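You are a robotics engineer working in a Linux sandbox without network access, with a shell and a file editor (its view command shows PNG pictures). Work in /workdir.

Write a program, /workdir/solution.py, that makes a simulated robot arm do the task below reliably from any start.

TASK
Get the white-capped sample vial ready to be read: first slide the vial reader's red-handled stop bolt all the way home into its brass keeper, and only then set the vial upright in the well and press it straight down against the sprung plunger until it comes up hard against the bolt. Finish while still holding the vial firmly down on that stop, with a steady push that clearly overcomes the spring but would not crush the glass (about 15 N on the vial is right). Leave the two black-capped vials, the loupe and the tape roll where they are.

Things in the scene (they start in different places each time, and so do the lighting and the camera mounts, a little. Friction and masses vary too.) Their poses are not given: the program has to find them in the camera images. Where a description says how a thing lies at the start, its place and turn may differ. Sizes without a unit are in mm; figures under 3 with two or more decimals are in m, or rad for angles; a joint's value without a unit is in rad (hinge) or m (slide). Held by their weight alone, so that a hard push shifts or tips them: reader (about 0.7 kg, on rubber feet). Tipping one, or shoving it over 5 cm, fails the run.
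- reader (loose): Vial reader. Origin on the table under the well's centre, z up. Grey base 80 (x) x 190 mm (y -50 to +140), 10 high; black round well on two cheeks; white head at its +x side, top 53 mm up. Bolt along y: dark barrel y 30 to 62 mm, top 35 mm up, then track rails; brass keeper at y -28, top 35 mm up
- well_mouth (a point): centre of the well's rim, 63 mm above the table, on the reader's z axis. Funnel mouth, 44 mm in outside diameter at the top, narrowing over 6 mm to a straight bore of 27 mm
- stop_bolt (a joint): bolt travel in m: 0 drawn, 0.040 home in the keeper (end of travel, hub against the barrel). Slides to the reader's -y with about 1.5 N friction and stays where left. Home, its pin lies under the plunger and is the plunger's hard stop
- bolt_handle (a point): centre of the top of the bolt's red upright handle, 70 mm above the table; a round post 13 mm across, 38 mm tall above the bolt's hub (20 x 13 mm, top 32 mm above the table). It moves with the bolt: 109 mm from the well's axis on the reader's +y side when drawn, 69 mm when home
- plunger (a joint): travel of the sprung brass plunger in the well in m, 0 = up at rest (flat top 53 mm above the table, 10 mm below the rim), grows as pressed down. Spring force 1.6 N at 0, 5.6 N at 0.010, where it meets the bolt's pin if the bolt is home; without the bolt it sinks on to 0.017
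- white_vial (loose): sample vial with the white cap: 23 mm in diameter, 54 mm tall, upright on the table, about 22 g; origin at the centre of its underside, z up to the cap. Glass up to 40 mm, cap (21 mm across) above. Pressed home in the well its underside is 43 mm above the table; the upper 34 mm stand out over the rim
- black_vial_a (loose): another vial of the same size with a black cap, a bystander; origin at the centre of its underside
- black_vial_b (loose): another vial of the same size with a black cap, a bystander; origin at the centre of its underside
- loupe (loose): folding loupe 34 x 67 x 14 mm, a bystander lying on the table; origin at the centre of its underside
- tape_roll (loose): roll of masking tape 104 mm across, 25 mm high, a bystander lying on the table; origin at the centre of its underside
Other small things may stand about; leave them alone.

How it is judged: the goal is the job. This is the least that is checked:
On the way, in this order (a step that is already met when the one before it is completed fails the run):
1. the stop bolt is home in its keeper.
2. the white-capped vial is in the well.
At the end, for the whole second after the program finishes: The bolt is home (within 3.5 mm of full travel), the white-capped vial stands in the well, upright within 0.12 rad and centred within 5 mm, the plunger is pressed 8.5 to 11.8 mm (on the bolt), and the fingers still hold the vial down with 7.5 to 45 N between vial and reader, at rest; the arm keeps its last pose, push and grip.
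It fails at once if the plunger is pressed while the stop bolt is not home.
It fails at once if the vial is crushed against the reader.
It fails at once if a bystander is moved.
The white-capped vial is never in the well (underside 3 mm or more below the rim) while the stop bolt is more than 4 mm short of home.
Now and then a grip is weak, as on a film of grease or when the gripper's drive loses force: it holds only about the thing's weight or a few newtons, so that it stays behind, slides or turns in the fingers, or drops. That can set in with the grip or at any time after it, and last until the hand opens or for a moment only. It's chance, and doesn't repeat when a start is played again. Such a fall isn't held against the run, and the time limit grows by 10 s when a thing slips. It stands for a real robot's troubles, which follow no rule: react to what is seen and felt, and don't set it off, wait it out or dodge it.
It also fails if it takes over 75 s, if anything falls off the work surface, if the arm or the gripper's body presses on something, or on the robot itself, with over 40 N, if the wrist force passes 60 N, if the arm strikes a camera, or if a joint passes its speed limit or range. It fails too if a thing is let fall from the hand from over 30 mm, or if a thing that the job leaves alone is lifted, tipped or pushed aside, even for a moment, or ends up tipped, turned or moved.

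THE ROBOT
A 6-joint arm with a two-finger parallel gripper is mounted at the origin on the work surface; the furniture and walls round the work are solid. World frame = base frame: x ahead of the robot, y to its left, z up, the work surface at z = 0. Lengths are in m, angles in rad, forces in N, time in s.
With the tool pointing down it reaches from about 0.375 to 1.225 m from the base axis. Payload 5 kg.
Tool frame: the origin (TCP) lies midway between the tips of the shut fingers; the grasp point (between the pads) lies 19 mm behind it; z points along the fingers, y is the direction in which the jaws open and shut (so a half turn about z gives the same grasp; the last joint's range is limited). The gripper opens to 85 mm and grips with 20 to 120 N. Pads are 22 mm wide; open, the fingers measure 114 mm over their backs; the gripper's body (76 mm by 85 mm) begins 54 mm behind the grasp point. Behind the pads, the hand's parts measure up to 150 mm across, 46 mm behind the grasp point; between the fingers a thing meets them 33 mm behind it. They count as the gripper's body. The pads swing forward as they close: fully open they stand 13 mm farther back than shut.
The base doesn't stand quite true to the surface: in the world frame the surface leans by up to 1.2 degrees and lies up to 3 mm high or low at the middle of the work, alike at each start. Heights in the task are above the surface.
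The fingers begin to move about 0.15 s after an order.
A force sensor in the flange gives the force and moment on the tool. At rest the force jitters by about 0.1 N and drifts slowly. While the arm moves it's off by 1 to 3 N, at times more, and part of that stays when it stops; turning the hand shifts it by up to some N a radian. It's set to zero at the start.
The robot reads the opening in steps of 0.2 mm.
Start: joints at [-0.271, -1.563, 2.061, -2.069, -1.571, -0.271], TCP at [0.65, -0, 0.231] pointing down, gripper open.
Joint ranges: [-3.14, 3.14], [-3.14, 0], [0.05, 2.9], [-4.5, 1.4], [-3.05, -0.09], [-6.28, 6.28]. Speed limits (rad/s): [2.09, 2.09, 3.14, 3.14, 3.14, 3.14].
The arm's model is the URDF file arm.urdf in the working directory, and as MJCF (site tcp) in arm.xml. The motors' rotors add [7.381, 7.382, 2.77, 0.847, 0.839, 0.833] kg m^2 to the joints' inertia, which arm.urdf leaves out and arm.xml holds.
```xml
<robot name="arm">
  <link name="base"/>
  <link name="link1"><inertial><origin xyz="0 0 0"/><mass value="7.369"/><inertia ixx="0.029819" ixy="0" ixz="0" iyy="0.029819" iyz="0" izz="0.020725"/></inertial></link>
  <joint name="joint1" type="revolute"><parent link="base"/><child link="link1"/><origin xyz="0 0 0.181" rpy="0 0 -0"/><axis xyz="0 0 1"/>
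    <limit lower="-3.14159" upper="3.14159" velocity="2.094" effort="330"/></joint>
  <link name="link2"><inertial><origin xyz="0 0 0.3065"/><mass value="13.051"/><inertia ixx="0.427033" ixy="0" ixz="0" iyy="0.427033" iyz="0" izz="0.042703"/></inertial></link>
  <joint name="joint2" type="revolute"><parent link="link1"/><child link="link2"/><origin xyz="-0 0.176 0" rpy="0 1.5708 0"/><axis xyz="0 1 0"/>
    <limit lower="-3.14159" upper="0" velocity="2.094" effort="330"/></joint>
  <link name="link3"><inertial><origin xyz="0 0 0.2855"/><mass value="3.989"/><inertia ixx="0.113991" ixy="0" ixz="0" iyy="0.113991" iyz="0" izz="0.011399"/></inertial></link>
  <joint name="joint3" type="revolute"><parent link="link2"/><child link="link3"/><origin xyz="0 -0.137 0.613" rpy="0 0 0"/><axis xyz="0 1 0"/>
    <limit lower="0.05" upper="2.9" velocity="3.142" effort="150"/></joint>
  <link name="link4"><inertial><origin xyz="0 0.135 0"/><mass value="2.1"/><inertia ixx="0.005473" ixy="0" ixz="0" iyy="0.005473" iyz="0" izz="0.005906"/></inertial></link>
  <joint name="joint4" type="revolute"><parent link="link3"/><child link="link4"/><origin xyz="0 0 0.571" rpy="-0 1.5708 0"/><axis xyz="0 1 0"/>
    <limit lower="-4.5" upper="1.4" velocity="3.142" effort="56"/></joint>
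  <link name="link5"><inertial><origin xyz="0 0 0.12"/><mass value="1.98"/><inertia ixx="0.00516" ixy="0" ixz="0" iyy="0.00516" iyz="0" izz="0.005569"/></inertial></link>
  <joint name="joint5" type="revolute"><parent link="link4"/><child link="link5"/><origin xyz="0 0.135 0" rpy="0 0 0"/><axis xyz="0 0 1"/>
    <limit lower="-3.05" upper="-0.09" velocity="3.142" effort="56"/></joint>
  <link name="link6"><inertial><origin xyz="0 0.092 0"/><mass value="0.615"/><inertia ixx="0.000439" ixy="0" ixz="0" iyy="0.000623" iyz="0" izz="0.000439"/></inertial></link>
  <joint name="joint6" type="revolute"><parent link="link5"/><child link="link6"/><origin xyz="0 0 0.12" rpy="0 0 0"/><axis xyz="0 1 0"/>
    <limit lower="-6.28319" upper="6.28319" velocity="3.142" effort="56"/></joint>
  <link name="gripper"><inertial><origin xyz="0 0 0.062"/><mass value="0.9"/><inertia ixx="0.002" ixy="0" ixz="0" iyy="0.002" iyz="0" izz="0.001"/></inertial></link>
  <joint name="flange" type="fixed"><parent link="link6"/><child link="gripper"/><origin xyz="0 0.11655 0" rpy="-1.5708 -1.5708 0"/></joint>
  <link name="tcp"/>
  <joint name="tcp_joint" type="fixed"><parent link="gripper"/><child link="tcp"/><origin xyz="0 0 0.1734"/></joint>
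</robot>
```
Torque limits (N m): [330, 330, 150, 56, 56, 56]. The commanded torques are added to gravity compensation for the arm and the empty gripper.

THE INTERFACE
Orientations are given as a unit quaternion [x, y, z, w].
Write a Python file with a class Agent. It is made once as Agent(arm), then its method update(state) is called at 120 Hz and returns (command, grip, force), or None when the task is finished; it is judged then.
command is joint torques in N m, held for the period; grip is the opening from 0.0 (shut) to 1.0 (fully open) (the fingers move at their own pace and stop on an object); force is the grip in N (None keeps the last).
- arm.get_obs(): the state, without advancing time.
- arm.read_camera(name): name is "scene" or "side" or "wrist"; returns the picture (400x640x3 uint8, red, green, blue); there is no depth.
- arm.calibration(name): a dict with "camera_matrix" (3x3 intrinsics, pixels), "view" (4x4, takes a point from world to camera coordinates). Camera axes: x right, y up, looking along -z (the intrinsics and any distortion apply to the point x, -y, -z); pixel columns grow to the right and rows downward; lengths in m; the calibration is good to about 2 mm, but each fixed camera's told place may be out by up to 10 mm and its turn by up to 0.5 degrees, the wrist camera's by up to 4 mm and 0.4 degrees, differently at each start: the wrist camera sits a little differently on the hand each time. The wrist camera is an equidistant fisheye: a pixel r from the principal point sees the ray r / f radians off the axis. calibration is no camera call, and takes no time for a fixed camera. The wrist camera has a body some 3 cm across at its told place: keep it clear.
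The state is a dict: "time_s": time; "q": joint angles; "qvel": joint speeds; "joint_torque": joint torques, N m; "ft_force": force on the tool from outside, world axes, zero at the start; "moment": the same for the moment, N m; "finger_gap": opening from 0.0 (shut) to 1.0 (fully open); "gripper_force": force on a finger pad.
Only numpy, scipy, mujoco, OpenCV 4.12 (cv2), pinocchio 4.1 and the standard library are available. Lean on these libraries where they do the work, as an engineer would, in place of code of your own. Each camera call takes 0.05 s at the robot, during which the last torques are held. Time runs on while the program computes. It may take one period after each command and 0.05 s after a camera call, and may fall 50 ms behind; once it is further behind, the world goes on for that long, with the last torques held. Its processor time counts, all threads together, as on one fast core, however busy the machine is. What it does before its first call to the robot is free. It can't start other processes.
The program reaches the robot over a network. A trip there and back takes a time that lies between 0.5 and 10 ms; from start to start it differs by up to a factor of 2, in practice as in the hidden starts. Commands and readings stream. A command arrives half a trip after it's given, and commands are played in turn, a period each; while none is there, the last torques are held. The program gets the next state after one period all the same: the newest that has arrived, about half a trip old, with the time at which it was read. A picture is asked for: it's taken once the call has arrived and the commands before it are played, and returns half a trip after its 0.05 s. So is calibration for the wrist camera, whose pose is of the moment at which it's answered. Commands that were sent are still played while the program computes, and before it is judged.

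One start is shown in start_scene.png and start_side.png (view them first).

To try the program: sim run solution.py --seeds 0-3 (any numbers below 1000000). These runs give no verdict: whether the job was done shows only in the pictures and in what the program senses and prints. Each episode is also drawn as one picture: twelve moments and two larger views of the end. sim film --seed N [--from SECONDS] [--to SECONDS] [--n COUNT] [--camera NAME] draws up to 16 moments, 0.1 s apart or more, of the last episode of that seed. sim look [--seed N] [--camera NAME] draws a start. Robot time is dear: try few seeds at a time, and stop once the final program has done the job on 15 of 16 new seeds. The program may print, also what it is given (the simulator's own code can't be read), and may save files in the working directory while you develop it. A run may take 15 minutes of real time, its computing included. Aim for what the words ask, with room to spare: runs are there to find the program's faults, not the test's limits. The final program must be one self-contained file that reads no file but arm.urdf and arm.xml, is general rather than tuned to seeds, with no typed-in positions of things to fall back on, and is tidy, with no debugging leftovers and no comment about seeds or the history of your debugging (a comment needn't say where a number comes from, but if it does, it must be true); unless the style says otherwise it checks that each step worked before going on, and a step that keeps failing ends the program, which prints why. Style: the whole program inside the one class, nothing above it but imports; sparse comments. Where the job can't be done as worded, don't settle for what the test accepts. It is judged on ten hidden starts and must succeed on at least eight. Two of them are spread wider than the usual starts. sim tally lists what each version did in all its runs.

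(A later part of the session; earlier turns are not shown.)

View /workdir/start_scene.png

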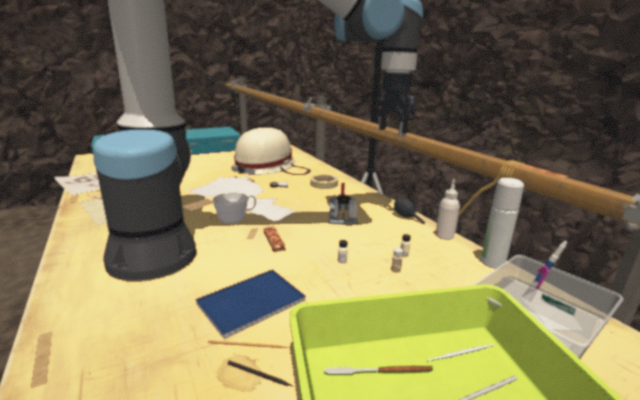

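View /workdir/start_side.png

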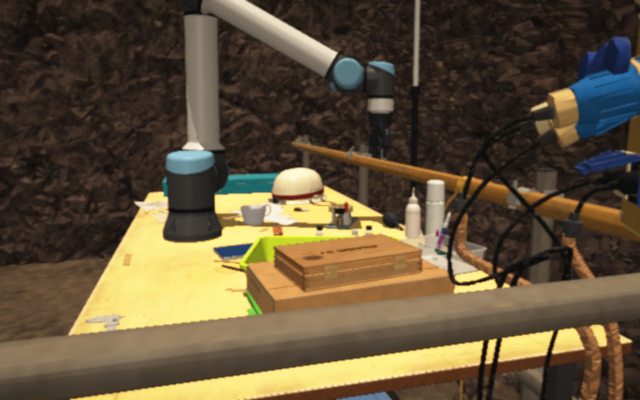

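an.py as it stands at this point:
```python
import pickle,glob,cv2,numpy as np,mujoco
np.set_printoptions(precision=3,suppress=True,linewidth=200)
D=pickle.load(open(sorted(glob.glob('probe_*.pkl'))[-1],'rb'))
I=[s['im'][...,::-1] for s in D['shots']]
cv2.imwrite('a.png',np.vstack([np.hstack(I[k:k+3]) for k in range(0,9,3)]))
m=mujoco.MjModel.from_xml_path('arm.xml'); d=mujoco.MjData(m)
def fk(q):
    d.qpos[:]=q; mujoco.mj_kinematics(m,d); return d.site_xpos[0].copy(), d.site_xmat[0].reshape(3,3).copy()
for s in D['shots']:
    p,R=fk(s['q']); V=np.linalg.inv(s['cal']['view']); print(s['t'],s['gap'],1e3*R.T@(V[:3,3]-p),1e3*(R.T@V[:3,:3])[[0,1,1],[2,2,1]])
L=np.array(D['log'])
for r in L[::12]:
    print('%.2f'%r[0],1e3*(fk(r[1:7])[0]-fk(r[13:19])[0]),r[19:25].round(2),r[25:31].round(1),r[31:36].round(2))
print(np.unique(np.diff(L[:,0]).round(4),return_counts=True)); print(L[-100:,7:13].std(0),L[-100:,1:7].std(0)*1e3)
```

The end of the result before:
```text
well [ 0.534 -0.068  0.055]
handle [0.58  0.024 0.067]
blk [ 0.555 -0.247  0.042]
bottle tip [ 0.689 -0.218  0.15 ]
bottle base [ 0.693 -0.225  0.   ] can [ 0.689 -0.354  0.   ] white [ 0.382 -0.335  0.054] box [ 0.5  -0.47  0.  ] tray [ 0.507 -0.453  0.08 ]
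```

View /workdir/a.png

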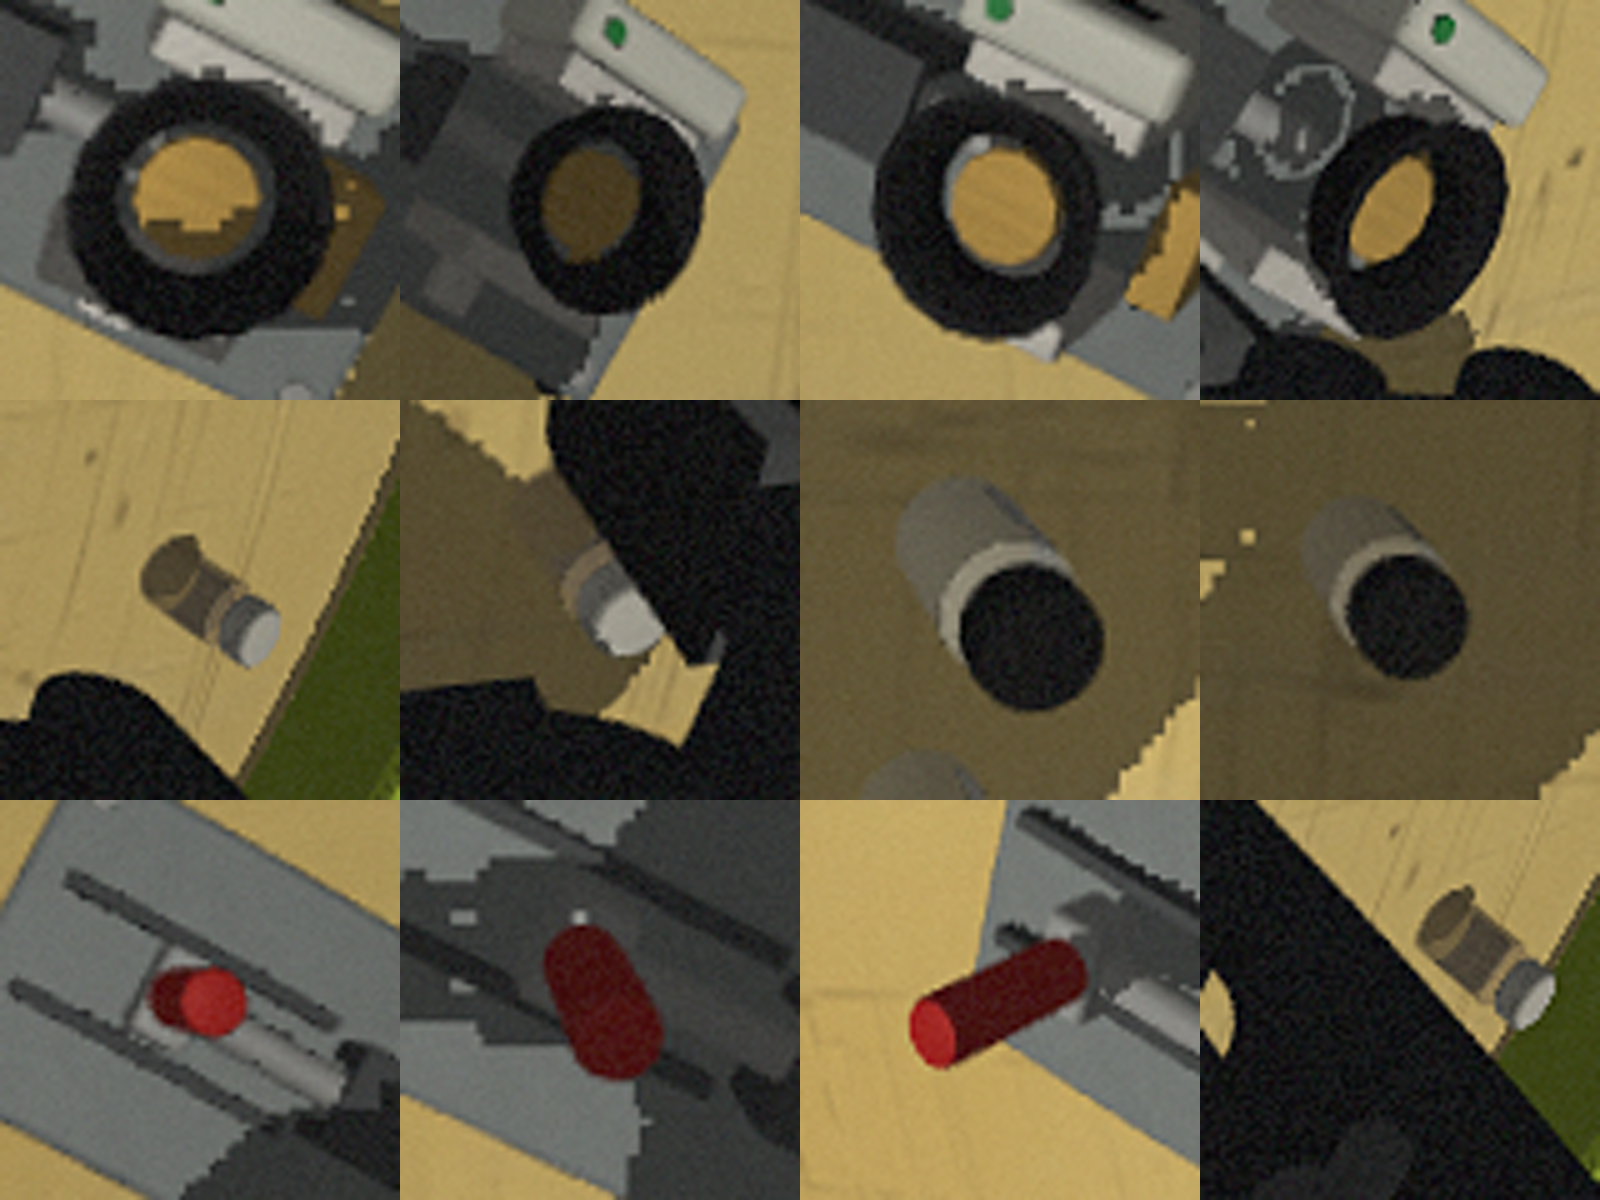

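```bash
cd /workdir; mkdir -p data; cat > solution.py <<'E'
import cv2
import mujoco
import numpy as np
import pinocchio as pin
from scipy.optimize import least_squares


class Agent:
    """Poses are [x, y, z, roll, pitch, yaw] of the TCP; zero angles point the tool straight down."""

    DT = 1 / 120
    DOWN = np.diag([1.0, -1.0, -1.0])
    BANDWIDTH = 22.0
    STROKE = 0.085
    ROAM = 0.26
    SURVEY = ((0.55, 0.08), (0.43, 0.06), (0.41, -0.14), (0.38, -0.30), (0.53, -0.26), (0.55, -0.10))

    def __init__(self, arm):
        self.model = mujoco.MjModel.from_xml_path("arm.xml")
        self.data = mujoco.MjData(self.model)
        self.arm = arm
        self.force = np.zeros(3)
        self.sense(arm.get_obs())
        self.pose = np.r_[self.tcp, pin.rpy.matrixToRpy(self.rot @ self.DOWN)]
        self.twist, self.accel, self.integral = np.zeros((3, 6))
        self.in_contact = False
        self.push = 0.0
        self.held_torque = None
        self.mean_torque = np.zeros(6)
        self.opening, self.grip_force = self.STROKE, 60.0

        calibration = arm.calibration("wrist")
        self.intrinsics = np.array(calibration["camera_matrix"])
        camera = np.linalg.inv(calibration["view"])
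        self.mount_pos = self.rot.T @ (camera[:3, 3] - self.tcp)
        self.mount_rot = self.rot.T @ camera[:3, :3] @ self.DOWN
        self.mount_error = np.zeros(7)
        self.views = []
        self.job = self.run()

    def update(self, state):
        self.sense(state)
        try:
            next(self.job)
        except StopIteration:
            return None
        except RuntimeError as reason:
            print(f"Giving up at {self.time:.1f} s: {reason}")
            return None
        torque = self.servo() if self.held_torque is None else self.held_torque
        return torque, self.opening / self.STROKE, self.grip_force

    # ---- the job ----

    def run(self):
        yield from self.look()
        for x, y in self.SURVEY:
            yield from self.move([x, y, self.ROAM, 0, 0, 0])
            yield from self.look()

    # ---- motion ----

    def sense(self, state):
        self.time = state["time_s"]
        self.gap = state["finger_gap"] * self.STROKE
        self.pad_force = state["gripper_force"]
        self.force += 0.25 * (np.array(state["ft_force"]) - self.force)
        self.data.qpos[:], self.data.qvel[:] = state["q"], state["qvel"]
        mujoco.mj_forward(self.model, self.data)
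        self.tcp = self.data.site_xpos[0].copy()
        self.rot = self.data.site_xmat[0].reshape(3, 3).copy()

    def rotation(self, pose):
        return pin.rpy.rpyToMatrix(np.array(pose[3:], float)) @ self.DOWN

    def servo(self):
        jac, jac_dot, mass = np.zeros((3, 6, 6))
        mujoco.mj_jacSite(self.model, self.data, jac[:3], jac[3:], 0)
        mujoco.mj_jacDot(self.model, self.data, jac_dot[:3], jac_dot[3:], self.tcp, self.model.site_bodyid[0])
        mujoco.mj_fullM(self.model, self.data, mass)
        error = np.r_[self.pose[:3] - self.tcp, pin.log3(self.rotation(self.pose) @ self.rot.T)]
        if not self.in_contact:
            self.integral = np.clip(self.integral + 4 * error * self.DT, -0.01, 0.01)
        w, speed = self.BANDWIDTH, self.data.qvel
        accel = self.accel + w * w * (error + self.integral) + 1.6 * w * (self.twist - jac @ speed)
        torque = mass @ np.linalg.solve(jac, accel - jac_dot @ speed) - self.push * jac[2]
        self.mean_torque += 0.05 * (torque - self.mean_torque)
        return torque

    def wait(self, seconds):
        end = self.time + seconds
        while self.time < end:
            yield

    def move(self, goal, speed=0.25, stop=None):
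        """Minimum-jerk move at the given mean speed; returns False if stop() cut it short."""
        start, step = self.pose.copy(), np.array(goal, float) - self.pose
        distance, turn = np.linalg.norm(step[:3]), np.linalg.norm(step[3:])
        duration = max(0.2, distance / speed, 1.8 * distance ** 0.5, turn, 0.7 * turn ** 0.5)
        began, u = self.time, 0.0
        while u < 1 and not (stop and stop()):
            u = min(1.0, (self.time - began) / duration)
            self.pose = start + step * u ** 3 * (10 - 15 * u + 6 * u * u)
            direction = np.r_[step[:3], pin.rpy.computeRpyJacobian(self.pose[3:], pin.WORLD) @ step[3:]]
            self.twist = direction * 30 * (u - u * u) ** 2 / duration
            self.accel = direction * 60 * (u - u * u) * (1 - 2 * u) / duration ** 2
            yield
        self.twist, self.accel = np.zeros((2, 6))
        return u >= 1

    def look(self):
        yield from self.wait(0.12)
        # Torques are held during the picture and the computing after it, so send noise-free ones.
        self.held_torque = self.mean_torque.copy() if self.in_contact else np.zeros(6)
        yield
        view = {"tcp": self.tcp, "rot": self.rot, "image": self.arm.read_camera("wrist")}
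        self.held_torque = None
        self.views.append(view)
        return view
E
cat > dev.py <<'E'
import pickle, time, os
exec(open('/workdir/solution.py').read())
Base = Agent
class Agent(Base):
    def __init__(s, arm):
        s.log=[]; s.pics=[]
        super().__init__(arm)
    def look(s,*a,**k):
        v = yield from super().look(*a,**k)
        s.pics.append(dict(tcp=v['tcp'],rot=v['rot'],image=v['image'],t=s.time,gap=s.gap,err=s.mount_error.copy()))
        return v
    def update(s, st):
        try: r = super().update(st)
        except Exception:
            import traceback; print(traceback.format_exc()); r=None
        s.log.append(np.r_[s.time,s.tcp,s.pose,st['ft_force'],s.gap,s.pad_force,s.push,st['q']])
        if r is None:
            name=f'/workdir/data/r{time.time():.0f}_{s.intrinsics[0,0]:.2f}.pkl'; print(name)
            pickle.dump(dict(log=np.array(s.log),pics=s.pics,K=s.intrinsics,mp=s.mount_pos,mr=s.mount_rot,sight=getattr(s,'sightings',None) and [(n,v['tcp'],v['rot'],p) for n,v,p in s.sightings]),open(name,'wb'))
        return r
E
sim run dev.py --seeds 4,7,9,11,14 2>&1 | tail -40
```

```text
seed 4: ran (6.61 s)
  peaks (forces smoothed over 0.04 s; joint_speed as a share of its limit): {'wrist_N': 3.01, 'joint_speed': 0.53}
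  printed:
    /workdir/data/r1799214247_309.71.pkl
seed 7: ran (6.61 s)
  peaks (forces smoothed over 0.04 s; joint_speed as a share of its limit): {'wrist_N': 3.1, 'joint_speed': 0.53}
  printed:
    /workdir/data/r1799214248_309.71.pkl
seed 9: ran (6.61 s)
  peaks (forces smoothed over 0.04 s; joint_speed as a share of its limit): {'wrist_N': 3.02, 'joint_speed': 0.53}
  printed:
    /workdir/data/r1799214247_309.71.pkl
seed 11: ran (6.61 s)
  peaks (forces smoothed over 0.04 s; joint_speed as a share of its limit): {'wrist_N': 3.1, 'joint_speed': 0.53}
  printed:
    /workdir/data/r1799214246_309.71.pkl
seed 14: ran (6.61 s)
  peaks (forces smoothed over 0.04 s; joint_speed as a share of its limit): {'wrist_N': 2.99, 'joint_speed': 0.53}
  printed:
    /workdir/data/r1799214255_309.71.pkl
seed 4 drawn, picture: /workdir/pics/film_6_4.png
seed 7 drawn, picture: /workdir/pics/film_6_7.png
seed 9 drawn, picture: /workdir/pics/film_6_9.png
seed 11 drawn, picture: /workdir/pics/film_6_11.png
seed 14 drawn, picture: /workdir/pics/film_6_14.png
5 run
```

```bash
cd /workdir; sed -i 's/r{time.time():.0f}_{s.intrinsics\[0,0\]:.2f}/r{time.time():.0f}_{s.mount_pos[0]*1e6:.0f}/' dev.py; cat > an.py <<'E'
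import pickle,glob,cv2,numpy as np
np.set_printoptions(precision=3,suppress=True,linewidth=200)
rows=[]
for f in sorted(glob.glob('data/*.pkl')):
    D=pickle.load(open(f,'rb'));print(D['mp'],D['K'].ravel()); L=D['log']; print(np.abs(L[:,1:4]-L[:,4:7]).max(0))
    rows.append(np.hstack([cv2.resize(D['pics'][i]['image'][...,::-1],None,fx=.75,fy=.75,interpolation=cv2.INTER_AREA) for i in (1,3,4,5)]))
cv2.imwrite('a.png',np.vstack(rows))
E
python an.py
```

View /workdir/a.png

```text
[ 0.069 -0.021 -0.142] [309.707   0.    323.698   0.    309.707 197.995   0.      0.      1.   ]
[0.001 0.002 0.   ]
[ 0.069 -0.021 -0.142] [309.707   0.    323.698   0.    309.707 197.995   0.      0.      1.   ]
[0.001 0.001 0.   ]
[ 0.069 -0.021 -0.142] [309.707   0.    323.698   0.    309.707 197.995   0.      0.      1.   ]
[0.001 0.002 0.   ]
[ 0.069 -0.021 -0.142] [309.707   0.    323.698   0.    309.707 197.995   0.      0.      1.   ]
[0.001 0.001 0.   ]
```

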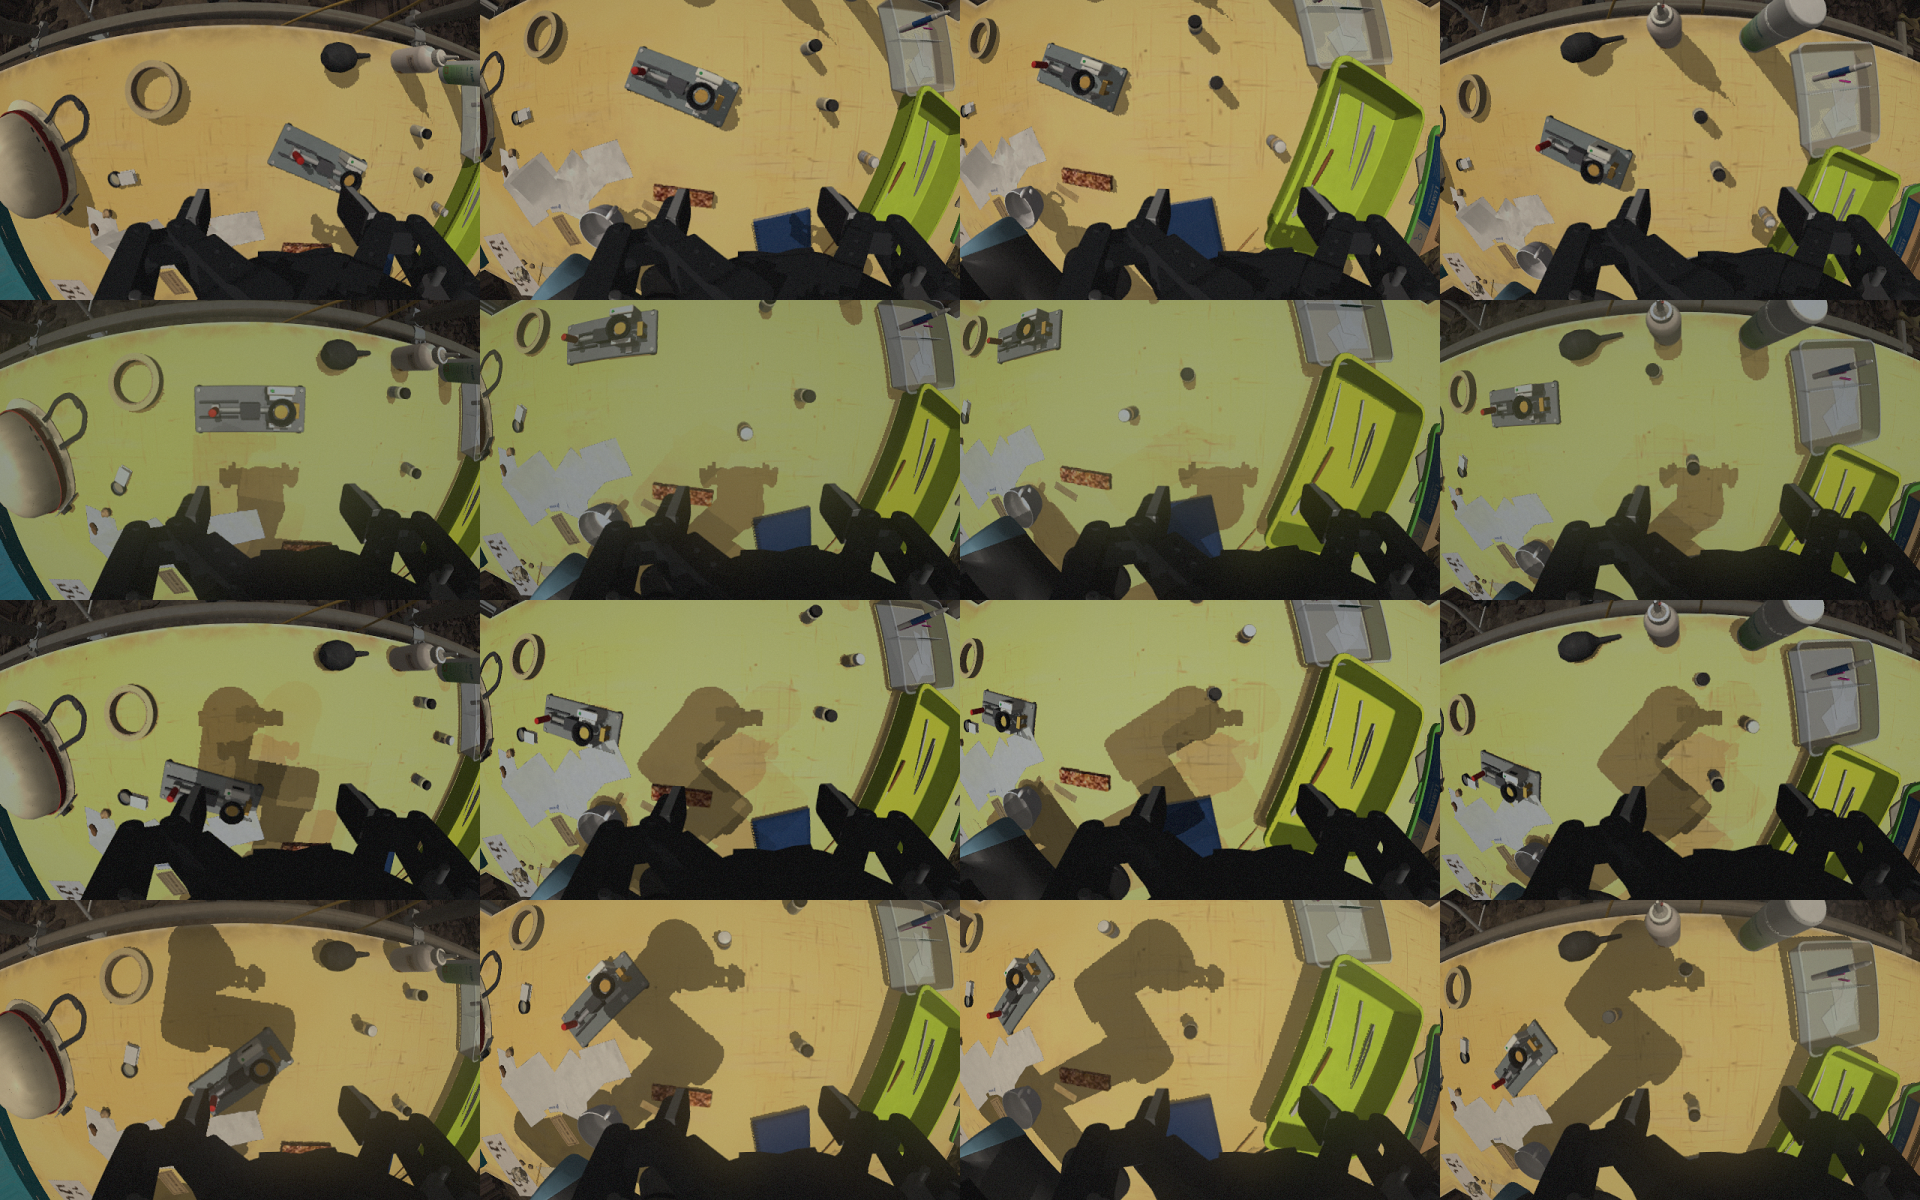

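```bash
cd /workdir; python - <<'E'
s=open('solution.py').read()
s=s.replace('''    def __init__(self, arm):''','''    # Landmarks are upright cylinders: colour channel, radius, length, height of the top above the table.
    LANDMARKS = {"plunger": ("yellow", 0.011, 0.0, 0.053),
                 "handle": ("red", 0.0065, 0.038, 0.070),
                 "cap": ("pale", 0.0105, 0.014, 0.054)}

    def __init__(self, arm):''')
s=s.replace('''        view = {"tcp": self.tcp, "rot": self.rot, "image": self.arm.read_camera("wrist")}
''','''        view = self.develop(self.arm.read_camera("wrist"))
''')
s+='''
    # ---- vision ----

    def develop(self, image):
        r, g, b = cv2.split(cv2.GaussianBlur(image.astype(np.float32), (0, 0), 0.8))
        yellow = (r + g - 2 * b) / (r + g + 2 * b + 40)
        table = np.s_[60:230:4, 120:520:4]
        yellow /= np.median(yellow[table])
        return {"tcp": self.tcp, "rot": self.rot, "image": image, "yellow": yellow, "pale": 1 - yellow,
                "red": (r - g) / (r + g + 20), "light": (r + g) / np.median((r + g)[table]),
                "blue": b / np.median(b[table])}

    def camera(self, view, error):
        return (view["tcp"] + view["rot"] @ (self.mount_pos + error[:3]),
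                view["rot"] @ self.mount_rot @ pin.exp3(error[3:6]))

    def project(self, view, points, error=None):
        error = self.mount_error if error is None else error
        origin, rot = self.camera(view, error)
        p = (points - origin) @ rot
        off_axis = np.hypot(p[..., 0], p[..., 1]) + 1e-9
        scale = (1 + error[6]) * self.intrinsics[0, 0] * np.arctan2(off_axis, p[..., 2]) / off_axis
        return p[..., :2] * scale[..., None] + self.intrinsics[:2, 2]

    @staticmethod
    def sample(channel, pixels):
        return cv2.remap(channel, pixels.astype(np.float32), None, cv2.INTER_LINEAR, borderMode=cv2.BORDER_REPLICATE)

    @staticmethod
    def in_sight(pixels):
        """Inside the picture and not behind the open hand."""
        u, v = pixels[..., 0], pixels[..., 1]
        return (u > 8) & (u < 632) & (v > 8) & ((v < 235) | ((u > 295) & (u < 440) & (v < 320)))

    @staticmethod
    def circle(radius, count=32):
        angle = np.linspace(0, 2 * np.pi, count, endpoint=False)
        return radius * np.c_[np.cos(angle), np.sin(angle), np.zeros(count)]

    def disc_mean(self, plan, inner, outer):
        reach = int(outer / self.CELL)
        radius = self.CELL * np.hypot(*np.mgrid[-reach:reach + 1, -reach:reach + 1])
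        kernel = ((radius >= inner) & (radius <= outer)).astype(np.float32)
        return cv2.filter2D(plan, -1, kernel / kernel.sum())

    def scan(self, views, height, score):
        """Maps score over the level plane at the given height, averaged over the views that see each place."""
        grid = self.grid + np.float32([0, 0, height])
        total, weight = np.zeros((2, *grid.shape[:2]), np.float32)
        for view in views:
            pixels = self.project(view, grid).astype(np.float32)
            offset = self.camera(view, self.mount_error)[0] - grid
            steepness = offset[..., 2] ** 2 / np.einsum("ijk,ijk->ij", offset, offset)
            seen = self.in_sight(pixels) * steepness ** 4
            total += seen * score(lambda name: self.sample(view[name], pixels))
            weight += seen
        return total / (weight + 0.3)

    def peaks(self, scores, height, floor, count=4):
        tops = np.argwhere((scores == cv2.dilate(scores, np.ones((15, 15)))) & (scores > floor))
        tops = sorted(map(tuple, tops), key=lambda cell: -scores[cell])[:count]
        return [(scores[cell], self.grid[cell] + [0, 0, height]) for cell in tops]

    def handle_score(self, plan):
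        red = np.clip(plan("red") * 4 - 0.6, 0, 1)
        return self.disc_mean(red, 0, 0.005) - self.disc_mean(red, 0.012, 0.02)

    def well_score(self, plan):
        light = plan("light")
        core, ring = self.disc_mean(light, 0, 0.007), self.disc_mean(light, 0.015, 0.020)
        brass = np.clip(self.disc_mean(plan("yellow"), 0, 0.007), 0, 1)
        return brass * np.clip((core - ring) / (core + ring + 0.05), 0, 1)

    def cap_score(self, plan):
        pale = np.clip(plan("pale") * 1.4 - 0.2, 0, 1)
        white = pale * np.clip(plan("blue") * 4 - 1.6, 0, 1)
        return self.disc_mean(white, 0, 0.009) - self.disc_mean(pale, 0.015, 0.022)

    def outline(self, view, kind, top, reach=9):
        """Fits the landmark's silhouette near its expected place; returns the pixel of its top's centre or None."""
        channel, radius, length, _ = self.LANDMARKS[kind]
        rim = top + self.circle(radius, 64)
        rim = self.project(view, np.r_[rim, rim - [0, 0, length]])
        normals = self.circle(1.0)[:, :2]
        edge = rim[np.argmax(normals @ rim.T, axis=1)]
        if not self.in_sight(edge).all():
            return None
        shifts = np.mgrid[-reach:reach + 1, -reach:reach + 1].reshape(2, -1).T
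        inner, outer = (self.sample(view[channel], shifts[:, None] + edge + side * normals) for side in (-1.5, 1.5))
        full = 0.2 if channel == "red" else 0.6
        shift = shifts[np.argmax(np.clip(inner - outer, -full, full).mean(axis=1))]
        steps = np.arange(-3, 3.1, 0.25)
        profile = self.sample(view[channel], (edge + shift)[:, None] + normals[:, None] * steps[:, None])
        fall = profile[:, :-6] - profile[:, 6:]
        weight = np.clip(fall - 0.6 * fall.max(axis=1, keepdims=True), 0, None) + 1e-9
        found = weight @ steps[3:-3] / weight.sum(axis=1)
        good = fall.max(axis=1) > 0.3 * full
        if good.mean() < 0.75:
            return None
        design = np.c_[normals, np.ones(len(normals))][good]
        fit = least_squares(lambda x: design @ x - found[good], np.zeros(3), lambda x: design.copy(),
                            loss="soft_l1", f_scale=0.3)
        if np.mean(np.abs(fit.fun) < 0.9) < 0.75 or abs(fit.x[2]) > 1.5:
            return None
        return self.project(view, top) + shift + fit.x[:2]

    def sight(self, name, views):
        kind, top = name[0], self.points[name]
        for view in views:
            offset = self.camera(view, self.mount_error)[0] - top
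            if np.hypot(*offset[:2]) < offset[2] * (1.0 if kind == "handle" else 0.62):
                pixel = self.outline(view, kind, top)
                if pixel is not None:
                    self.sightings.append((name, view, pixel))

    def adjust(self):
        """Solves for all sighted landmarks together with the error in the camera's mount and focal length."""
        names = list(dict.fromkeys(name for name, _, _ in self.sightings))
        spread = np.r_[[0.003] * 3, [0.005] * 3, 0.003]
        heights = np.array([self.LANDMARKS[name[0]][3] for name in names])

        def residuals(x):
            points = x[7:].reshape(-1, 3)
            misses = [self.project(view, points[names.index(name)], x[:7]) - pixel for name, view, pixel in self.sightings]
            return np.r_[np.ravel(misses) / 0.3, x[:7] / spread, (points[:, 2] - heights) / 0.01]

        guess = np.r_[self.mount_error, np.ravel([self.points[name] for name in names])]
        fit = least_squares(residuals, guess, loss="soft_l1", x_scale=0.001, ftol=1e-3, max_nfev=15)
        self.mount_error = fit.x[:7]
        self.points.update(zip(names, fit.x[7:].reshape(-1, 3)))
        return fit.fun[:2 * len(self.sightings)].reshape(-1, 2) * 0.3
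'''
s=s.replace('''    ROAM = 0.26
''','''    ROAM = 0.26
    CELL = 0.0025
''').replace('''        self.views = []
''','''        x, y = np.mgrid[0.28:0.8:self.CELL, -0.48:0.36:self.CELL]
        self.grid = np.dstack([x, y, 0 * x]).astype(np.float32)
        self.views, self.sightings, self.points = [], [], {}
''')
open('solution.py','w').write(s)
E
cat > off.py <<'E'
import pickle,glob,cv2,numpy as np,time,sys
np.set_printoptions(precision=4,suppress=True,linewidth=200)
from solution import Agent
def load(f):
    D=pickle.load(open(f,'rb'))
    class Arm:
        def get_obs(s): return dict(time_s=0,finger_gap=1,gripper_force=0,ft_force=np.zeros(3),q=D['log'][0,-6:],qvel=np.zeros(6))
        def calibration(s,n): return dict(camera_matrix=D['K'],view=np.eye(4))
    a=Agent(Arm()); a.mount_pos=D['mp']; a.mount_rot=D['mr']
    for p in D['pics']:
        a.tcp,a.rot=p['tcp'],p['rot']; a.views.append(a.develop(p['image']))
    return a,D
E
cat > t1.py <<'E'
from off import *
rows=[]
for f in sorted(glob.glob('data/*.pkl')):
    a,D=load(f); V=a.views[:7]; row=[]; print(f)
    for k,h,sc in (('handle',.055,a.handle_score),('plunger',.056,a.well_score),('cap',.051,a.cap_score)):
        t=time.time(); m=a.scan(V,h,sc); t=time.time()-t
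        pk=a.peaks(m,a.LANDMARKS[k][3],.02); print(k,'%.3f'%t,[(round(float(s),2),p[:2].round(3).tolist()) for s,p in pk]); row.append(np.clip(m*300,0,255)[::-1,::-1])
        a.points[(k,0)]=pk[0][1]; a.sight((k,0),V)
    t=time.time(); r=a.adjust(); print(time.time()-t,[n[0] for n,_,_ in a.sightings],np.hypot(*r.T).round(2),a.mount_error,a.points)
    rows.append(np.hstack(row))
cv2.imwrite('a.png',np.vstack(rows))
E
OMP_NUM_THREADS=1 python t1.py
```

View /workdir/a.png

```text
data/r1799214246_309.71.pkl
handle 0.048 [(0.86, [0.505, 0.013]), (0.2, [0.298, 0.01]), (0.18, [0.298, -0.027]), (0.17, [0.295, -0.095])]
plunger 0.053 [(0.56, [0.46, -0.087]), (0.18, [0.697, -0.083]), (0.13, [0.697, -0.327]), (0.11, [0.665, -0.395])]
cap 0.051 [(0.59, [0.352, -0.403]), (0.36, [0.452, 0.295]), (0.31, [0.382, 0.08]), (0.29, [0.428, -0.112])]
0.03177976608276367 ['handle', 'handle', 'handle', 'handle', 'handle', 'handle', 'handle', 'plunger', 'plunger', 'plunger', 'plunger', 'cap'] [0.15 0.15 0.21 0.15 0.08 0.03 0.19 0.02 0.04 0.05 0.1  0.  ] [-0.     -0.     -0.0001 -0.0002 -0.0071 -0.0026 -0.0007] {('handle', 0): array([0.5043, 0.0145, 0.0705]), ('plunger', 0): array([ 0.4614, -0.084 ,  0.0514]), ('cap', 0): array([ 0.3519, -0.4021,  0.054 ])}
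data/r1799214247_309.71.pkl
handle 0.047 [(0.41, [0.577, 0.147]), (0.09, [0.298, -0.025]), (0.08, [0.298, -0.095]), (0.07, [0.305, 0.002])]
plunger 0.052 [(0.37, [0.577, 0.043]), (0.16, [0.702, -0.083]), (0.15, [0.702, -0.327]), (0.12, [0.428, -0.48])]
cap 0.049 [(0.82, [0.405, -0.155]), (0.42, [0.608, 0.032]), (0.34, [0.387, 0.08]), (0.32, [0.468, 0.312])]
0.014968633651733398 ['handle', 'plunger', 'plunger', 'plunger', 'plunger', 'cap', 'cap'] [0.   0.08 0.13 0.03 0.16 0.12 0.12] [-0.     -0.      0.0003 -0.0008 -0.001  -0.0013  0.0002] {('handle', 0): array([0.5772, 0.1458, 0.07  ]), ('plunger', 0): array([0.5776, 0.0436, 0.0532]), ('cap', 0): array([ 0.4035, -0.1552,  0.057 ])}
data/r1799214248_309.71.pkl
handle 0.045 [(0.59, [0.438, 0.225]), (0.18, [0.298, -0.025]), (0.15, [0.3, 0.01]), (0.11, [0.298, -0.072])]
plunger 0.048 [(0.5, [0.407, 0.12]), (0.19, [0.7, -0.08]), (0.15, [0.44, -0.48]), (0.11, [0.678, -0.403])]
cap 0.049 [(0.81, [0.535, -0.35]), (0.35, [0.42, 0.22]), (0.35, [0.405, 0.282]), (0.31, [0.455, 0.228])]
0.011799097061157227 ['handle', 'plunger', 'plunger', 'cap', 'cap'] [0.   0.01 0.01 0.07 0.07] [ 0.      0.      0.0001  0.0008 -0.0008  0.0025  0.    ] {('handle', 0): array([0.4388, 0.2242, 0.07  ]), ('plunger', 0): array([0.4102, 0.1205, 0.0561]), ('cap', 0): array([ 0.5347, -0.3505,  0.0524])}
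data/r1799214255_309.71.pkl
handle 0.046 [(0.4, [0.423, 0.155]), (0.12, [0.3, 0.013]), (0.1, [0.295, -0.093]), (0.1, [0.298, -0.025])]
plunger 0.051 [(0.32, [0.485, 0.07]), (0.16, [0.702, -0.078]), (0.13, [0.702, 0.038]), (0.11, [0.433, -0.48])]
cap 0.049 [(0.72, [0.55, -0.12]), (0.31, [0.505, 0.287]), (0.31, [0.517, 0.078]), (0.27, [0.405, 0.14])]
0.023253917694091797 ['handle', 'handle', 'plunger', 'plunger', 'plunger', 'plunger', 'cap', 'cap', 'cap', 'cap', 'cap'] [0.04 0.05 0.08 0.1  0.06 0.02 0.06 0.11 0.05 0.1  0.17] [-0.     -0.      0.0003  0.0005  0.0021 -0.001  -0.    ] {('handle', 0): array([0.4238, 0.1517, 0.0731]), ('plunger', 0): array([0.4858, 0.0699, 0.0538]), ('cap', 0): array([ 0.551 , -0.122 ,  0.0538])}
[ WARN:0@1.122] global loadsave.cpp:1063 imwrite_ Unsupported depth image for selected encoder is fallbacked to CV_8U.
```

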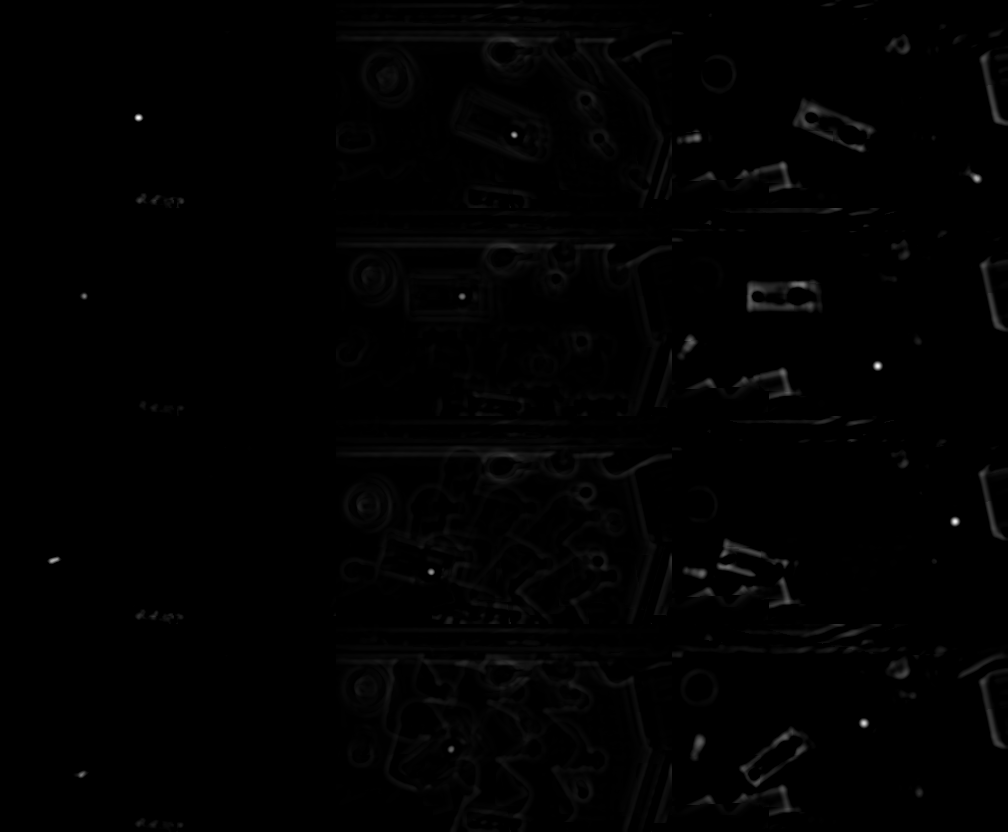

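```bash
cd /workdir; python - <<'E'
s=open('solution.py').read()
a=s.index('    def run(self):'); b=s.index('    # ---- motion')
s=s[:a]+'''    def run(self):
        yield from self.survey()
        yield from self.find_reader()
        yield from self.shoot_bolt()
        cap = yield from self.find_vial(self.views)
        yield from self.pick(cap)
        yield from self.carry()
        yield from self.press()

    def survey(self):
        yield from self.look()
        for x, y in self.SURVEY:
            yield from self.travel([x, y, self.ROAM, 0, 0, 0])
            yield from self.look()

    def find_reader(self):
        wells = self.peaks(self.scan(self.views, 0.056, self.well_score), 0.053, 0.1, 8)
        handles = self.peaks(self.scan(self.views, 0.055, self.handle_score), 0.070, 0.1, 8)
        pairs = [(a * b, well, handle) for a, well in wells for b, handle in handles
                 if 0.06 < np.hypot(*(well - handle)[:2]) < 0.12]
        for _, well, handle in sorted(pairs, key=lambda pair: -pair[0])[:2]:
            # Turned and tilted views show up the error in the camera's mount.
            for yaw in (1.1, -1.1):
                yield from self.travel(self.aim(0.6 * well + 0.4 * handle, yaw, 0.3))
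                yield from self.look()
            self.sightings = []
            if min(self.sight("plunger", well, self.views), self.sight("handle", handle, self.views)) >= 2:
                self.adjust()
                self.plunger, self.handle = self.points["plunger"], self.points["handle"]
                print("Reader found: plunger", self.plunger.round(4), "handle", self.handle.round(4), self.mount_error.round(4), len(self.sightings))
                return
        raise RuntimeError("the reader was not found")

    def shoot_bolt(self):
        for _ in range(3):
            along = np.r_[(self.plunger - self.handle)[:2], 0]
            along /= np.linalg.norm(along)
            yaw = np.arctan2(along[1], along[0])
            # The side of the shut fingers pushes the post, well above the hub and the barrel.
            start = self.handle - [0, 0, 0.022] - (0.0065 + 0.011 + 0.008) * along
            home = np.r_[self.plunger[:2], start[2]] - (self.HOME + 0.0065 + 0.011) * along
            self.opening = 0.0
            yield from self.travel(np.r_[start + [0, 0, 0.04], 0, 0, yaw])
            yield from self.lower(start[2], "beside the bolt's handle")
            yield from self.tare()
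            yield from self.move(np.r_[home - 0.004 * along, 0, 0, yaw], 0.03, lambda: -self.load() @ along > 6)
            felt = not (yield from self.creep(along, 0.007, 0.005, lambda: -self.load() @ along > 4))
            print(self.time, (self.tcp-home)@along, self.load())
            yield from self.move(self.pose - np.r_[0.006 * along, 0, 0, 0])
            self.opening = self.STROKE
            self.opening = 0.0
            yield from self.move(self.pose + [0, 0, 0.05, 0, 0, 0])
            self.opening = self.STROKE
            yield from self.measure_reader(self.handle + ((home - start) @ along - 0.008) * along)
            short = np.hypot(*(self.handle - self.plunger)[:2]) - self.HOME
            print(f"Bolt pushed: {short * 1000:.1f} mm short of home, end stop felt: {felt}")
            if short < (0.002 if felt else 0.001):
                return
        raise RuntimeError("the bolt does not go home")

    def measure_reader(self, handle):
        for shift in (0, 0.04, -0.04):
            above = self.aim(0.6 * self.plunger + 0.4 * handle + [shift, 0, 0], self.pose[5], 0, 0.19)
            yield from self.move(above)
            view = yield from self.look()
            found = self.relocate(view, "plunger", self.plunger, 14), self.relocate(view, "handle", handle, 45)
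            if found[0] is not None and found[1] is not None:
                print('reader moved', found[0]-self.plunger)
                self.plunger, self.handle = found
                return
        raise RuntimeError("the reader can no longer be made out")

    def find_vial(self, views):
        for _, guess in self.peaks(self.scan(views, 0.051, self.cap_score), 0.054, 0.3, 3):
            yield from self.travel(self.aim(guess, 0, 0))
            view = yield from self.look()
            name = f"cap {len(self.views)}"
            if self.sight(name, guess, views):
                self.adjust()
                print(name, self.points[name], self.mount_error.round(4), len(self.sightings))
                return self.points[name]
        raise RuntimeError("no vial")

    def pick(self, cap):
        grasp = cap - [0, 0, 0.054 - self.TIP]
        yaw = self.clear_yaw(grasp, 0.0)
        self.opening = self.READY
        yield from self.travel(np.r_[grasp + [0, 0, 0.06], 0, 0, yaw])
        yield from self.look()
        yield from self.lower(grasp[2], "round the vial")
        self.opening = 0.0
        yield from self.wait(0.7)
        print('yaw', yaw, 'gap', self.gap, self.pad_force, self.load())
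        yield from self.look()
        yield from self.move(self.pose + [0, 0, 0.015, 0, 0, 0])
        yield from self.look()

    def carry(self):
        above = self.plunger + [0, 0, self.TIP + 0.034]
        yaw = self.clear_yaw(above, self.pose[5])
        yield from self.move(np.r_[self.pose[:2], above[2], self.pose[3:]])
        yield from self.move(np.r_[above, 0, 0, yaw])
        yield from self.look()

    def press(self):
        stop = self.plunger[2] + self.TIP - 0.010
        yield from self.lower(stop + 0.024, "to the well")
        yield from self.tare()
        self.in_contact = True
        yield from self.creep(np.array([0, 0, -1.0]), 0.028, 0.012, lambda: self.load()[2] > 8)
        end = self.time + 1.5
        while self.time < end:
            self.push += 4 * (self.PRESS - self.load()[2]) * self.DT
            yield
        yield from self.look()
        print('pressed', self.tcp[2] - stop, self.load(), self.push)
        self.held_torque = self.mean_torque.copy()
        yield

    # ---- planning ----

    def aim(self, target, yaw, pitch, height=None):
        """The pose at the given height that has the target straight ahead of the camera, along the fingers."""
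        rot = self.rotation([0, 0, 0, 0, pitch, yaw])
        tcp = target - rot @ self.mount_pos
        return np.r_[tcp + rot[:, 2] * ((height or self.ROAM) - tcp[2]) / rot[2, 2], 0, pitch, yaw]

    def crowding(self, poses):
        """How much of the hand's padded outline lies where no picture shows bare table behind it."""
        jaw = self.READY / 2
        sections = ((0.005, 0.012, jaw + 0.015), (0.022, 0.014, jaw + 0.018), (0.045, 0.02, jaw + 0.03),
                    (0.065, 0.02, 0.072), (0.085, 0.038, 0.07), (0.11, 0.038, 0.05), (0.16, 0.045, 0.045))
        ring = self.circle(1.0, 24)
        square = ring / np.abs(ring).max(axis=1, keepdims=True)
        points, weights = [], []
        for margin, weight in ((0.0, 9), (0.008, 3), (0.018, 1)):
            parts = [square * [x + margin, y + margin, 0] - [0, 0, back] for back, x, y in sections]
            parts.append(self.mount_pos + ring * (0.02 + margin) + [0, 0, 0.015])
            parts = np.vstack(parts)
            points.append(parts[np.hypot(parts[:, 0], parts[:, 1]) > 0.03])
            weights += [weight] * len(points[-1])
        points = np.array([pose[:3] + np.vstack(points) @ self.rotation(pose).T for pose in poses])
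        free = np.zeros(points.shape[:2], bool)
        for view in self.views:
            pixels = self.project(view, points)
            free |= self.in_sight(pixels) & (np.abs(self.sample(view["yellow"], pixels) - 1) < 0.35)
        return ~free @ np.array(weights)

    def clear_yaw(self, position, preferred):
        yaws = np.r_[preferred, np.linspace(-np.pi, np.pi, 25)]
        costs = self.crowding([np.r_[position, 0, 0, yaw] for yaw in yaws])
        print(costs)
        return yaws[np.argmin(costs + 3 * np.abs(yaws - preferred))]

'''+s[b:]
s=s.replace('''    def look(self):
''','''    def travel(self, goal):
        """Goes to the goal over the top of everything on the table."""
        goal = np.array(goal, float)
        if self.pose[2] < self.ROAM - 0.04:
            yield from self.move(np.r_[self.pose[:2], self.ROAM - 0.02, self.pose[3:]])
        if goal[2] < self.ROAM - 0.04:
            yield from self.move(np.r_[goal[:2], self.ROAM - 0.02, goal[3:]])
        yield from self.move(goal)

    def creep(self, direction, distance, speed, stop):
        """Advances at a steady speed; returns False if stop() cut it short."""
        gone = 0.0
        self.twist = np.r_[speed * direction, 0, 0, 0]
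        while gone < distance and not stop():
            self.pose = self.pose + self.twist * self.DT
            gone += speed * self.DT
            yield
        self.twist = np.zeros(6)
        return gone >= distance

    def lower(self, height, where):
        self.force_zero = self.force.copy()
        if not (yield from self.move(np.r_[self.pose[:2], height, self.pose[3:]], 0.06, lambda: self.load()[2] > 7)):
            raise RuntimeError(f"blocked on the way down {where}")

    def tare(self):
        yield from self.wait(0.1)
        readings = []
        for _ in range(20):
            readings.append(self.force.copy())
            yield
        self.force_zero = np.mean(readings, axis=0)

    def load(self):
        return self.force - self.force_zero

    def look(self):
''')
s=s.replace('''    CELL = 0.0025
''','''    CELL = 0.0025
    HOME = 0.069
    TIP = 0.026
    READY = 0.048
    PRESS = 15.0
''').replace("self.force = np.zeros(3)","self.force, self.force_zero = np.zeros((2, 3))")
s=s.replace("np.mgrid[0.28:0.8:self.CELL, -0.48:0.36:self.CELL]","np.mgrid[0.25:0.8:self.CELL, -0.52:0.38:self.CELL]")
s=s.replace('"red": (r - g) / (r + g + 20)','"red": (r - g - 0.4 * np.maximum(g - b, 0)) / (r + g + 20)').replace('np.clip(plan("red") * 4 - 0.6, 0, 1)','np.clip(plan("red") * 5 - 0.1, 0, 1)')
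a=s.index('    def sight(self'); b=s.index('    def adjust')
s=s[:a]+'''    def relocate(self, view, kind, top, reach=9):
        """Finds a landmark of known height in a single view."""
        for search in (reach, 2):
            pixel = self.outline(view, kind, top, search)
            if pixel is not None:
                xy = least_squares(lambda xy: self.project(view, np.r_[xy, top[2]]) - pixel, top[:2]).x
                top = np.r_[xy, top[2]]
        return None if pixel is None else top

    def sight(self, name, top, views):
        """Records the landmark in every view steep enough to show it whole; returns in how many."""
        kind, before = name.split()[0], len(self.sightings)
        self.points[name] = top
        for view in views:
            offset = self.camera(view, self.mount_error)[0] - top
            if np.hypot(*offset[:2]) < offset[2] * (1.0 if kind == "handle" else 0.62):
                pixel = self.outline(view, kind, top)
                if pixel is not None:
                    self.sightings.append((name, view, pixel))
        return len(self.sightings) - before

'''+s[b:]
s=s.replace("self.LANDMARKS[name[0]][3]","self.LANDMARKS[name.split()[0]][3]").replace("        return fit.fun[:2 * len(self.sightings)].reshape(-1, 2) * 0.3\n","        print('res', (np.hypot(*fit.fun[:2 * len(self.sightings)].reshape(-1, 2).T) * 0.3).round(2))\n")
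open('solution.py','w').write(s)
E
sed -i '1a import numpy as np; np.set_printoptions(precision=4,suppress=True,linewidth=200)' dev.py
sim run dev.py --seeds 11 2>&1 | tail -40
```

```text
seed 11: ran (30.05 s, 0.07 s of it while the program computed)
  peaks (forces smoothed over 0.04 s; joint_speed as a share of its limit): {'wrist_N': 15.75, 'joint_speed': 0.92}
  printed:
    res [0.06 0.09 0.1  0.19 0.26 0.17 0.17 0.21 0.28 0.13 0.01 0.05 0.21 0.11 0.26]
    Reader found: plunger [ 0.4654 -0.0845  0.0532] handle [0.5082 0.0139 0.0717] [ 0.0033  0.     -0.0014  0.0014 -0.0057 -0.0024 -0.0016] 15
    14.3083 0.003072889590874371 [ 1.1766  3.3091 -0.6395]
    reader moved [-0.0011 -0.0028  0.    ]
    Bolt pushed: 0.1 mm short of home, end stop felt: False
    res [0.05 0.09 0.11 0.19 0.25 0.18 0.16 0.21 0.29 0.14 0.01 0.06 0.2  0.11 0.25 0.1  0.09]
    cap 11 [ 0.3556 -0.4032  0.0542] [ 0.0033 -0.     -0.0014  0.0013 -0.0056 -0.0025 -0.0017] 17
    [660 891 885 782 712 599 594 606 737 726 767 690 672 660 596 491 424 328 323 366 468 555 652 729 820 891]
    yaw 1.3089969389957465 gap 0.02070257611241218 59.00954246520996 [ 0.3862 -0.2496  4.3777]
    [18 23 31 28 26 28 19 19 31 33 27 27 18 19 31 28 26 27 18 19 34 28 36 68 57 23]
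    pressed 0.0011233939854216335 [ 1.8316 -0.8125 14.7223] 16.12968854720596
    /workdir/data/r1799214476_68647.pkl
seed 11 drawn, picture: /workdir/pics/film_7_11.png
1 run
```

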